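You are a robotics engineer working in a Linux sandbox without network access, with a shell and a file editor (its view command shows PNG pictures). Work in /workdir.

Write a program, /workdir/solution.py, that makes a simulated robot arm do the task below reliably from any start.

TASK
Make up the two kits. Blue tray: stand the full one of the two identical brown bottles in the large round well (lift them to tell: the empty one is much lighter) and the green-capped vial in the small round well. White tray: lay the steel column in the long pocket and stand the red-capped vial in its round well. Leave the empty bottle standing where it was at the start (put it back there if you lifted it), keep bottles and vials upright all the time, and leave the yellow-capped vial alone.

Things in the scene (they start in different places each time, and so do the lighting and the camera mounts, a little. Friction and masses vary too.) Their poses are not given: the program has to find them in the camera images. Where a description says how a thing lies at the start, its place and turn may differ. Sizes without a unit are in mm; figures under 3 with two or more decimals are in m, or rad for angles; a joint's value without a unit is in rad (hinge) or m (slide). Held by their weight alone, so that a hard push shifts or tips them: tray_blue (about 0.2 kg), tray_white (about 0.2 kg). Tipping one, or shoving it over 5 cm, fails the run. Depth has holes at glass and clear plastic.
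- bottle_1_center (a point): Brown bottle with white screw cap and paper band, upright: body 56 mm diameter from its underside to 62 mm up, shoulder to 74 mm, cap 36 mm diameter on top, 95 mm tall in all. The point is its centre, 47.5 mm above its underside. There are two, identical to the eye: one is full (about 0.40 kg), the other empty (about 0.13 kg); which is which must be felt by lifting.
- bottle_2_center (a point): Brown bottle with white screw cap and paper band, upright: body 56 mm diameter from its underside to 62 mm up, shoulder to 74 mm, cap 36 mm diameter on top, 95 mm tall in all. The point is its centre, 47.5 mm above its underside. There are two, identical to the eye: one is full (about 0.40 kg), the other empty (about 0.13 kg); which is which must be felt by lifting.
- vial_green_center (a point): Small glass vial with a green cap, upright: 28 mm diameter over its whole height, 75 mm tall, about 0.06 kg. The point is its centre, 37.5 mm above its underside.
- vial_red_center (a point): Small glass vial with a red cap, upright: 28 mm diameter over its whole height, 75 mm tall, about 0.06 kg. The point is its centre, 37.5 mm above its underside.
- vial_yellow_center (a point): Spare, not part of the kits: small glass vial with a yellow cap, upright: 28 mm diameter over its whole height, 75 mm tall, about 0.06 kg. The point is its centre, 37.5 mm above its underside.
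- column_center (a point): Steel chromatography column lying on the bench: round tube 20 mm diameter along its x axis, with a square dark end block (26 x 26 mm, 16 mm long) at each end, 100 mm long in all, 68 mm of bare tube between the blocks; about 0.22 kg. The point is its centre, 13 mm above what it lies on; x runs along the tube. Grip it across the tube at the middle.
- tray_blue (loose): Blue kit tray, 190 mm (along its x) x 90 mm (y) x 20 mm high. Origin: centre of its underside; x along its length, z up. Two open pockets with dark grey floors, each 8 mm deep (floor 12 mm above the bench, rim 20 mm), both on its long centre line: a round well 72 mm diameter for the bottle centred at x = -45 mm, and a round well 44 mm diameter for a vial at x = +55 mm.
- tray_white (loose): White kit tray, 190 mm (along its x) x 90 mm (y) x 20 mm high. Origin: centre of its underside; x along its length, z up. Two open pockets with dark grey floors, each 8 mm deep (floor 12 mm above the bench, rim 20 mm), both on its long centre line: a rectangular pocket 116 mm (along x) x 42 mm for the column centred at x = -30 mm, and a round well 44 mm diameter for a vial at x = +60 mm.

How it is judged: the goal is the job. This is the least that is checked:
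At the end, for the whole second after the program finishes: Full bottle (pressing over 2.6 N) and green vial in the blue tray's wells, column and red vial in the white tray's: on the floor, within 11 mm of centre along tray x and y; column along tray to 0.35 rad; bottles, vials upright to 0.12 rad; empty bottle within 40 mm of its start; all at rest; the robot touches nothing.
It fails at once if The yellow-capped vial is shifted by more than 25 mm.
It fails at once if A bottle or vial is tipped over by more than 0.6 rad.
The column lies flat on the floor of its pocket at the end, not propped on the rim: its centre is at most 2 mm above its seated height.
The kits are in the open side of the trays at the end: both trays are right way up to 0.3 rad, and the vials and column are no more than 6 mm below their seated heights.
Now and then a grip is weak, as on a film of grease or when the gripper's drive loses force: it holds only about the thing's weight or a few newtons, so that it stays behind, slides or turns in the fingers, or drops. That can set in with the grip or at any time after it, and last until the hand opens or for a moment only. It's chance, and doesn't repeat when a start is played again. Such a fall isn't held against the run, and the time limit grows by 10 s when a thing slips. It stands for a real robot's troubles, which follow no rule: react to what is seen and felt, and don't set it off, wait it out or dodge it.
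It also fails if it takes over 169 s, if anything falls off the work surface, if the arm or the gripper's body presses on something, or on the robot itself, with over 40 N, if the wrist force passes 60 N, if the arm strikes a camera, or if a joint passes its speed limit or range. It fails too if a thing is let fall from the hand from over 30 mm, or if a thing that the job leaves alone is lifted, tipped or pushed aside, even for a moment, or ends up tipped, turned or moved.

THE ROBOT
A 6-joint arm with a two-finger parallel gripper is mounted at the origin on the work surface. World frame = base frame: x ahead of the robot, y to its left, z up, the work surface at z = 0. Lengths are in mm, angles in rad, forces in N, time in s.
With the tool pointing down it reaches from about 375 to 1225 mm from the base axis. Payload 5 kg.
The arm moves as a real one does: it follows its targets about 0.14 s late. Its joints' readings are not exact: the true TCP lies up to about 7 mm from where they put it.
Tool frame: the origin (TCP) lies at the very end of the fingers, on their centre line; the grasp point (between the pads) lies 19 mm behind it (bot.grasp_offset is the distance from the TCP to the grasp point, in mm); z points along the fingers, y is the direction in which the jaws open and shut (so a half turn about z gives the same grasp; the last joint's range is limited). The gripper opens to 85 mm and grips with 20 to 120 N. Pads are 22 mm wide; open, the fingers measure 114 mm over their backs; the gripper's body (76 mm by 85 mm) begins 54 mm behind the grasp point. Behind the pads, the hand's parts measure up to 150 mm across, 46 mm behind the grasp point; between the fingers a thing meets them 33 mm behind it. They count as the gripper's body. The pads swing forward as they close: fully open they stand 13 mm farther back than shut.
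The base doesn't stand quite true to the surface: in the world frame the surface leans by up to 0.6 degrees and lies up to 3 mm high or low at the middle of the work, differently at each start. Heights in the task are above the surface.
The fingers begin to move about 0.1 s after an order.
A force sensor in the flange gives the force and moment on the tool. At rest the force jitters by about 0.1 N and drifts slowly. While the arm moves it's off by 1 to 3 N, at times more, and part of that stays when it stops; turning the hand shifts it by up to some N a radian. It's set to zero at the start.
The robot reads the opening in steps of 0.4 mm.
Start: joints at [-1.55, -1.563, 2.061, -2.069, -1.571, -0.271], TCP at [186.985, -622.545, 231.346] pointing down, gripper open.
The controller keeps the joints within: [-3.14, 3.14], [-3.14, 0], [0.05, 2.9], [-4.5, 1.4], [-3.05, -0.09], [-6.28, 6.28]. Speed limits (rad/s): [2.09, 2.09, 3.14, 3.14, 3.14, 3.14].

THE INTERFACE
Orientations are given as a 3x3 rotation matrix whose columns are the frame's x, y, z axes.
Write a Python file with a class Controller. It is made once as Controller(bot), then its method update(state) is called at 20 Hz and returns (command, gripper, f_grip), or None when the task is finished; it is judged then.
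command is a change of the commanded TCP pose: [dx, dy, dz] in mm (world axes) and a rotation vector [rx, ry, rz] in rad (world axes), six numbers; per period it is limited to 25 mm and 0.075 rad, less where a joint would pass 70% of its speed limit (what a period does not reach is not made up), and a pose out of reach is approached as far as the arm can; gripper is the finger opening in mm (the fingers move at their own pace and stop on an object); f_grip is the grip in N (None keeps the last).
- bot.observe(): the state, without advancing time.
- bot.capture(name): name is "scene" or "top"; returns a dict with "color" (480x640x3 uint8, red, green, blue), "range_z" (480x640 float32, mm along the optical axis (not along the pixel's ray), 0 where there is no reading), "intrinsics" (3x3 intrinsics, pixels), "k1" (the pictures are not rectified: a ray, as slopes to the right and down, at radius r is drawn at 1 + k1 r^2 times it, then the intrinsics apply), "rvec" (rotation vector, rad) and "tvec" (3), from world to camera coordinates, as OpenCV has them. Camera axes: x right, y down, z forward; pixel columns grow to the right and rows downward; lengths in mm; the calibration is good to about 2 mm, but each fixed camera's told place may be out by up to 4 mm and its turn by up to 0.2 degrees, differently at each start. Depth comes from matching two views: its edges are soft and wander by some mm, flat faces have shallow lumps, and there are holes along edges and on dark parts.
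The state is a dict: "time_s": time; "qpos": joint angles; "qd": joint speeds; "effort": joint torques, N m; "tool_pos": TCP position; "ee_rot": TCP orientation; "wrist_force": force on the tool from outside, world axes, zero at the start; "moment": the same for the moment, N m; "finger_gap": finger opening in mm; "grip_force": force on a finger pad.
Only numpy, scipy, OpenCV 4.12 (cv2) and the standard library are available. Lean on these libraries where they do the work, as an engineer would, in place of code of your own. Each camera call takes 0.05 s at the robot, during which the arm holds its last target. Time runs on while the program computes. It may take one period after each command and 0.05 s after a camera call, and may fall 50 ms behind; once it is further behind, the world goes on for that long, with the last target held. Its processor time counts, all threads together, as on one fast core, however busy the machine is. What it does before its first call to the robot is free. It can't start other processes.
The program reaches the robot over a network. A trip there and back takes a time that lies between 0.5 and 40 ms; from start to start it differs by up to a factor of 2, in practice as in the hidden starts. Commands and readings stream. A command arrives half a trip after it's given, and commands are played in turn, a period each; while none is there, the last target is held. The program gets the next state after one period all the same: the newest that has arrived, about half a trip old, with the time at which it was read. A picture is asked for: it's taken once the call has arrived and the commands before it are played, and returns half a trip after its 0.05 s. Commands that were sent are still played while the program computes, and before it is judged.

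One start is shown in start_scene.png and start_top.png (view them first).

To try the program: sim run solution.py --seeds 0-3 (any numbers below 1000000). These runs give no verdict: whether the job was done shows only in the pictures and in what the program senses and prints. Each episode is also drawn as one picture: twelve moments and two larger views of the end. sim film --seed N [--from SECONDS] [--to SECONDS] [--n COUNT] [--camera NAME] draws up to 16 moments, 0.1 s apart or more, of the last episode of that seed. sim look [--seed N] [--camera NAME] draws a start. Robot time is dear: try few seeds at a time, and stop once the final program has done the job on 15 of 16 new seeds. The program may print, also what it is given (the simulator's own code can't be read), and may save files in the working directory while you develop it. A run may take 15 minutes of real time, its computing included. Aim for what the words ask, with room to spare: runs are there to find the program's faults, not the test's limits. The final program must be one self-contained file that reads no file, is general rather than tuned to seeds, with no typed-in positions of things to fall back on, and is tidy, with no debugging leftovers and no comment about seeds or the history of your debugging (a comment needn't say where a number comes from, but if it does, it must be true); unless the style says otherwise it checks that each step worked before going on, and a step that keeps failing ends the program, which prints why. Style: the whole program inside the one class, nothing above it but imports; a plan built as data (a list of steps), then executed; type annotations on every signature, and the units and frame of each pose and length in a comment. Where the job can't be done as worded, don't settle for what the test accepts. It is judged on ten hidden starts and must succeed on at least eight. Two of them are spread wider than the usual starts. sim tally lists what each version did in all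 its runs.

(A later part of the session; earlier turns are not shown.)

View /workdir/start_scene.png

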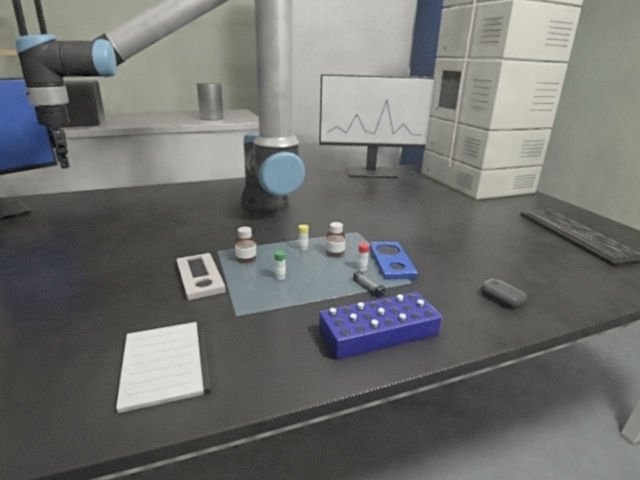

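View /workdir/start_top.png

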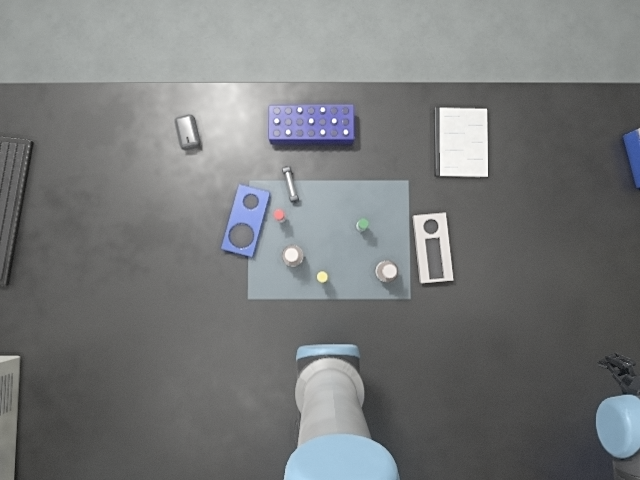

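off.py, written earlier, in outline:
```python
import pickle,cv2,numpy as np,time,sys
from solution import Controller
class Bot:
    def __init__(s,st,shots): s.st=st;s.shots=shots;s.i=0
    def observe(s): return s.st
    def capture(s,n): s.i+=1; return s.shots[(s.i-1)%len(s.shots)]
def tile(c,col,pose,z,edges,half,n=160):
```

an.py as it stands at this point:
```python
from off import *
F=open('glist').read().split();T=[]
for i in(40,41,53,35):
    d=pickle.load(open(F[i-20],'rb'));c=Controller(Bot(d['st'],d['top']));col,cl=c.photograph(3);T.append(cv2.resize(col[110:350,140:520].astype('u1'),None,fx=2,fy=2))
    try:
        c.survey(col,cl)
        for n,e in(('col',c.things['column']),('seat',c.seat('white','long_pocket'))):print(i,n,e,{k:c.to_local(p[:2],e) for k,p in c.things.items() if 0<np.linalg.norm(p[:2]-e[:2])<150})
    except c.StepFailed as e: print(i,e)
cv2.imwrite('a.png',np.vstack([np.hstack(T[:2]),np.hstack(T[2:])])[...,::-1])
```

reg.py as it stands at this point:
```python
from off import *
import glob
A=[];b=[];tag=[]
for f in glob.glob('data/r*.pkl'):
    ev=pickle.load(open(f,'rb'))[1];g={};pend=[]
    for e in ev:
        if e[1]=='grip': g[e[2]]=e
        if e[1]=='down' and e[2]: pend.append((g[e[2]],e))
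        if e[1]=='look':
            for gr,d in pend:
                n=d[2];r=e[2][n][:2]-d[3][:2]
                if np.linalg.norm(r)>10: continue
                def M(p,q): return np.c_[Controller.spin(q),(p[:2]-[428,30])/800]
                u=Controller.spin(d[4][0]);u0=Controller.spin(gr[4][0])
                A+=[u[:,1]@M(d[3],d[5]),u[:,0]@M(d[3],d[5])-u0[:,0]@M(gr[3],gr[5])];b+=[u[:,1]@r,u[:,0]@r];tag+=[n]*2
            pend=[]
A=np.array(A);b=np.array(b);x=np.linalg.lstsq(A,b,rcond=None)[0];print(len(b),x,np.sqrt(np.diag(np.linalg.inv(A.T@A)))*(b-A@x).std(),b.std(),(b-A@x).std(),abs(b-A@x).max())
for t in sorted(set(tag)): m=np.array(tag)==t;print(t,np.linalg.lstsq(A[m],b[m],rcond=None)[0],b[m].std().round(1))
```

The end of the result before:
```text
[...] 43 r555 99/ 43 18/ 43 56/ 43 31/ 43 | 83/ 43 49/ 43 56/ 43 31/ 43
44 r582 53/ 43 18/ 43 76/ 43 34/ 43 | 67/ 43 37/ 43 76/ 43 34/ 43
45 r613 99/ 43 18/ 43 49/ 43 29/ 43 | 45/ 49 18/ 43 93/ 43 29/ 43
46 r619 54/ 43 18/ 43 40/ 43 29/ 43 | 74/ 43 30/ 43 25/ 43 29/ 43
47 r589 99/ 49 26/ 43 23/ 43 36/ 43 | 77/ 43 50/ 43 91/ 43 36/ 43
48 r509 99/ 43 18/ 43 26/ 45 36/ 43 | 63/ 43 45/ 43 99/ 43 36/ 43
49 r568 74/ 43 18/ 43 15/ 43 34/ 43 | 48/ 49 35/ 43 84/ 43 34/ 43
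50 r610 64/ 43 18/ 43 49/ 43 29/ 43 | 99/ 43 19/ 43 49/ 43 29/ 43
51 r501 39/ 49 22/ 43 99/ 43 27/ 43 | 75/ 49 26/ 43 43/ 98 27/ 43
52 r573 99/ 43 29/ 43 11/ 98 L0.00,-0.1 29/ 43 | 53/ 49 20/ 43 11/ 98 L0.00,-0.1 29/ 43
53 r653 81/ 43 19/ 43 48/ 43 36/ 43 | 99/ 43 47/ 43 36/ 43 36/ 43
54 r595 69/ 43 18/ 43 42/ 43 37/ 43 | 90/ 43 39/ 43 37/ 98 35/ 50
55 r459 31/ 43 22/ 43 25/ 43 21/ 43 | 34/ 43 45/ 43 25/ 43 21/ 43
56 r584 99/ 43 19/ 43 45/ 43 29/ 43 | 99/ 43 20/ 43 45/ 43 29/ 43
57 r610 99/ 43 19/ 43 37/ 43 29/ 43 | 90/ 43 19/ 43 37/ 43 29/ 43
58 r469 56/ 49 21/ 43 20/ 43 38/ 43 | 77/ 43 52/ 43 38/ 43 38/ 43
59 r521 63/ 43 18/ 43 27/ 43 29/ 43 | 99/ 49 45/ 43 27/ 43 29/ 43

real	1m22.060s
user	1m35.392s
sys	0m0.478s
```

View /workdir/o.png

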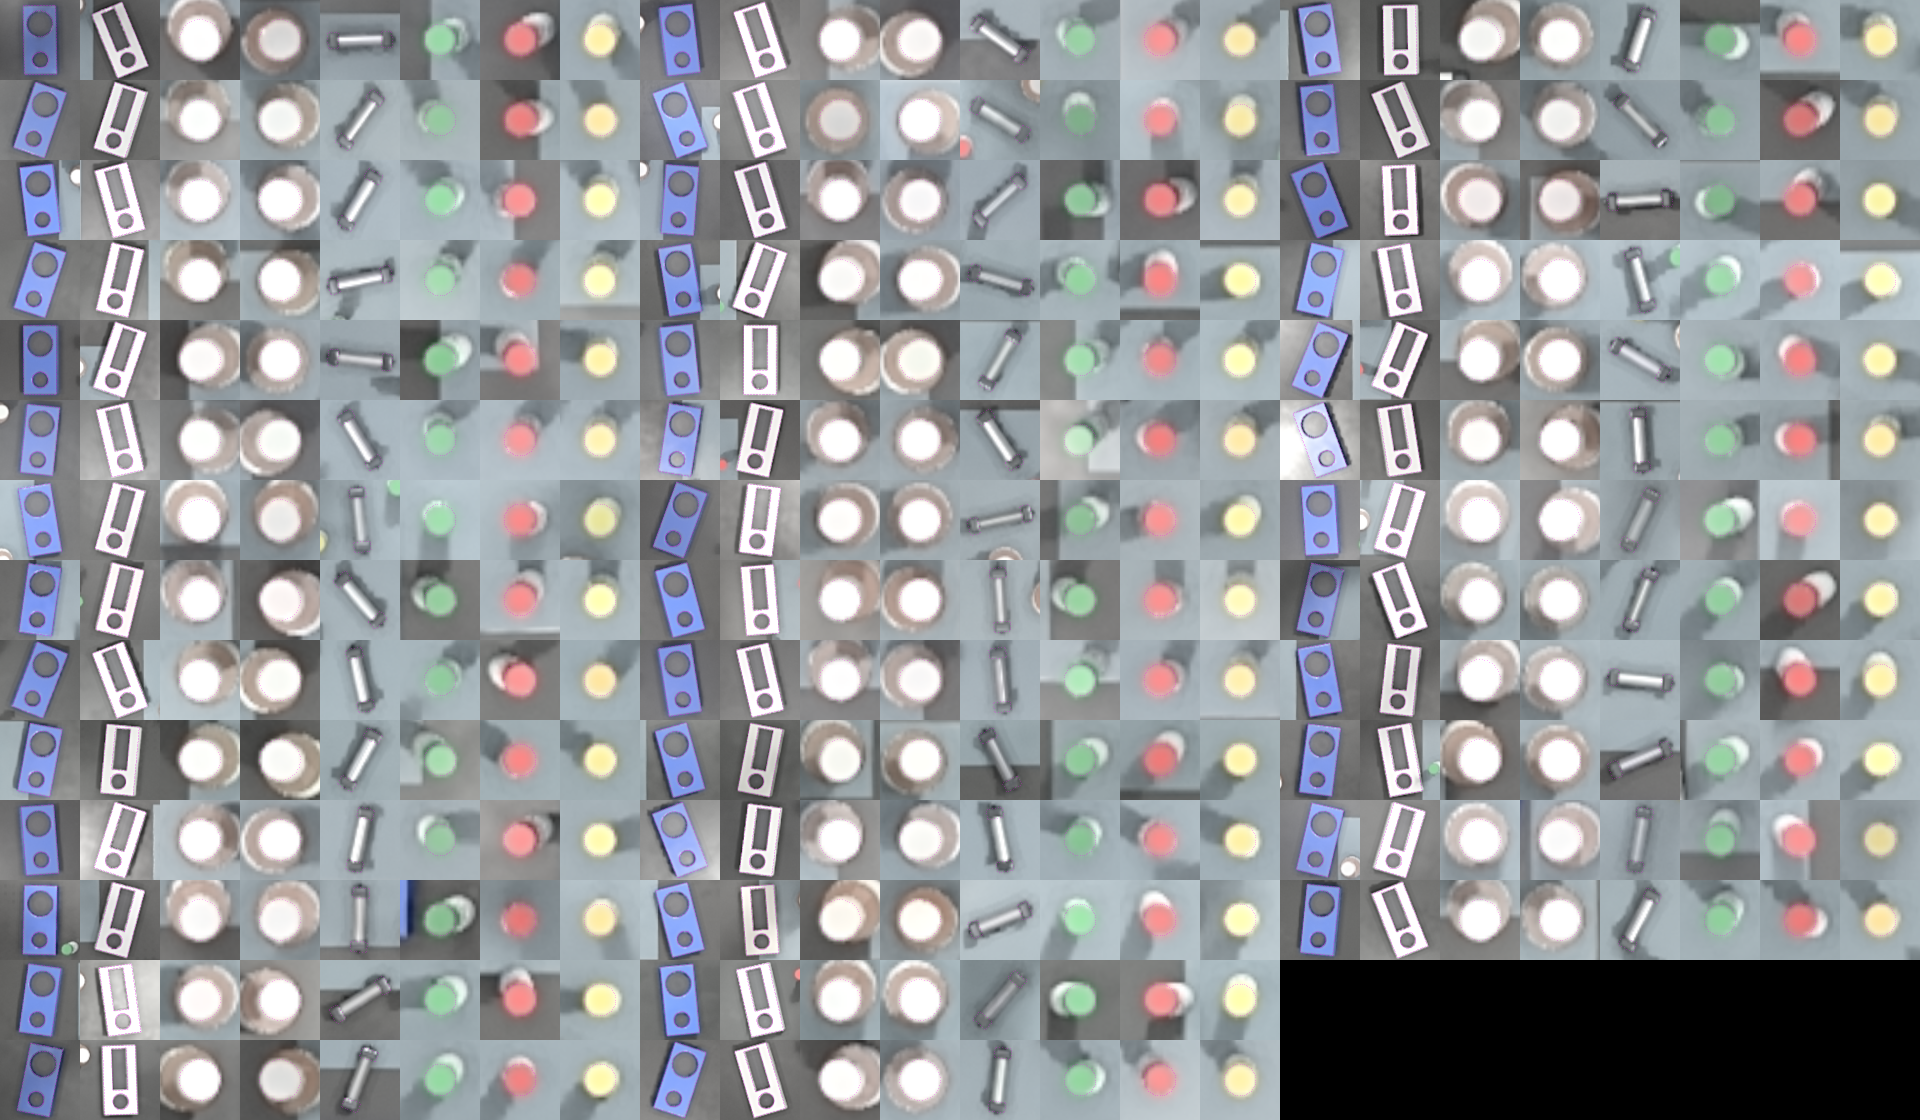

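```bash
cd /workdir; cat > an.py <<'E'
from off import *
import glob
for f in glob.glob('old/r*.pkl'):
    log,ev,pics=pickle.load(open(f,'rb'));L=[e[2] for e in ev if e[1]=='look'][-3:]
    for (st,col,cl,cam),l in zip(pics,L):
        c=Controller(Bot(st,[]));c.camera=cam;c.survey(col.astype('f4'),cl.astype(float));a=c.things|c.trays
        print(np.array([np.linalg.norm(a[k][:2]-l[k][:2]) for k in a if k in l]),np.array([a[k][3]-l[k][3] for k in c.trays]))
E
python3 an.py; cat solution.py devtail.py > dev.py; sim run dev.py --seeds 26,40,41,53 | grep -v offsets; python3 reg.py | head -1
```

```text
[0.  0.  0.1 0.  0.  0.1] [0. 0.]
[0.  0.  0.2 0.1 0.1 0.1] [-0.  0.]
[0.  0.1 0.  0.4 0.1 0. ] [ 0. -0.]
[0.  0.4 0.  0.  0.1 0. ] [0. 0.]
[0.  0.4 0.  0.1 0.  0.1] [-0. -0.]
[0.  0.  0.3 0.1 0.1 0.1] [0. 0.]
[0.  0.8 0.  0.1 0.  0.1] [ 0. -0.]
[0.  1.2 0.  0.  0.1 0.1] [-0.  0.]
[0.  1.2 0.  0.  0.1 0. ] [-0. -0.]
[0.1 0.  0.  0.2 0.1 0. ] [-0.  0.]
[0.4 0.  0.  0.  0.1 0.1] [-0.  0.]
[0.3 0.  0.  0.2 0.  0. ] [0. 0.]
[0.  0.  0.4 0.1 0.1 0. ] [-0. -0.]
[0.  0.  3.1 0.  0.  0.1] [-0. -0.]
[0.  0.  2.  0.1 0.1 0.1] [-0.  0.]
seed 26: ran (103.59 s, 2.51 s of it while the program computed)
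  peaks (forces smoothed over 0.04 s; joint_speed as a share of its limit): {'wrist_N': 7.0, 'joint_speed': 0.48}
  printed:
    10.8 down bottle_a early 7.3 peak 10 gripN 40
    23.1 down bottle_b early 0.2 peak 11 gripN 40
    The bottles weigh 1.1 N and 4.1 N.
    38.2 down bottle_full early 0.2 peak 10 gripN 40
       seat bottle_full [0.5 0.6] 
    55.9 down vial_green early 0.1 peak 8 gripN 25
       seat vial_green [-0.4 -0.4] 
    68.6 down None early 0.3 peak 1 gripN 0
    tilt 0.00 0.20
    80.0 down column early 0.9 peak 8 gripN 39
       seat column [1.2 2.9] -0.0
    98.7 down vial_red early -0.2 peak 8 gripN 25
       seat vial_red [-1.9  0.9] 
       seat column [0.9 3.1] 0.0
    Both kits are made up.
    LOG 28373 drift [-5.8 -0.2  1. ]
    moved {'vial_yellow': 0.0, 'bottle_empty': 1.6}
seed 40: ran (116.68 s, 3.59 s of it while the program computed)
  peaks (forces smoothed over 0.04 s; joint_speed as a share of its limit): {'wrist_N': 8.78, 'joint_speed': 0.46}
  printed:
    11.2 down bottle_a early 0.5 peak 10 gripN 40
    22.3 down bottle_b early 7.6 peak 10 gripN 40
    The bottles weigh 1.3 N and 3.9 N.
    36.7 down bottle_full early -0.1 peak 10 gripN 40
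       seat bottle_full [-2.6  0.2] 
    52.2 down vial_green early 0.4 peak 7 gripN 25
       seat vial_green [-1.1  0. ] 
    66.0 down None early 0.3 peak 1 gripN 0
    tilt -0.51 0.10
    76.1 down column early 0.7 peak 11 gripN 38
       seat column [-7.2 -3.1] -0.07
    89.5 s: transfer vial_red white small_well, attempt 1: the grip has lost its force
    92.8 down vial_red early 7.2 peak 11 gripN 25
    110.4 down vial_red early 0.4 peak 8 gripN 25
       seat vial_red [-0.2 -1.1] 
       seat column [-6.6 -3.6] -0.05
    Both kits are made up.
    LOG 49855 drift [-5.7 -1.8  0.4]
    moved {'vial_yellow': 0.1, 'bottle_empty': 1.0}
seed 41: ran (108.22 s, 2.73 s of it while the program computed)
  peaks (forces smoothed over 0.04 s; joint_speed as a share of its limit): {'wrist_N': 11.1, 'joint_speed': 0.37}
  printed:
    11.2 down bottle_a early 0.4 peak 8 gripN 40
    24.4 down bottle_b early 0.2 peak 13 gripN 40
    The bottles weigh 1.4 N and 3.7 N.
    43.5 down bottle_full early 0.5 peak 10 gripN 40
       seat bottle_full [-0.6  1.2] 
    61.6 down vial_green early 0.1 peak 10 gripN 25
       seat vial_green [1.8 1.7] 
    75.1 down None early 0.3 peak 1 gripN 0
    tilt 0.00 0.30
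    86.3 down column early 1.2 peak 14 gripN 39
       seat column [-2.3  2.6] 0.01
    103.4 down vial_red early 0.8 peak 11 gripN 25
       seat vial_red [0.1 0.6] 
       seat column [-0.8  2.6] -0.0
    Both kits are made up.
    LOG 30720 drift [-5.6 -1.9  0.9]
    moved {'vial_yellow': 0.0, 'bottle_empty': 0.4}
seed 53: ran (111.62 s, 2.63 s of it while the program computed)
  peaks (forces smoothed over 0.04 s; joint_speed as a share of its limit): {'wrist_N': 9.08, 'joint_speed': 0.38}
  printed:
    11.7 down bottle_a early 0.3 peak 8 gripN 40
    24.5 down bottle_b early 0.3 peak 12 gripN 40
    The bottles weigh 1.4 N and 3.6 N.
    37.6 down bottle_full early 0.8 peak 10 gripN 40
       seat bottle_full [-0.2  1.8] 
    54.3 down vial_green early 0.6 peak 10 gripN 25
       seat vial_green [0.6 2.5] 
    71.5 down vial_red early 0.9 peak 10 gripN 25
       seat vial_red [-1.  -1.4] 
    82.8 down None early 0.3 peak 1 gripN 0
    83.6 s: transfer column white long_pocket, attempt 1: the grip has lost its force
    85.0 down column early -3.2 peak 2 gripN 6
    95.7 down None early 0.3 peak 1 gripN 0
    104.8 down column early 1.4 peak 13 gripN 39
       seat column [ 0.4 -0.5] -0.01
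    Both kits are made up.
    LOG 17648 drift [-5.8 -1.7  0.4]
    moved {'vial_yellow': 0.0, 'bottle_empty': 1.5}
seed 26 drawn, picture: /workdir/pics/film_68_26.png
seed 40 drawn, picture: /workdir/pics/film_68_40.png
seed 41 drawn, picture: /workdir/pics/film_68_41.png
seed 53 drawn, picture: /workdir/pics/film_68_53.png
4 run
Traceback (most recent call last):
  File "/workdir/reg.py", line 11, in <module>
    n=d[2];r=e[2][n][:2]-d[3][:2]
             ~~~~^^^
KeyError: 'bottle_a'
```

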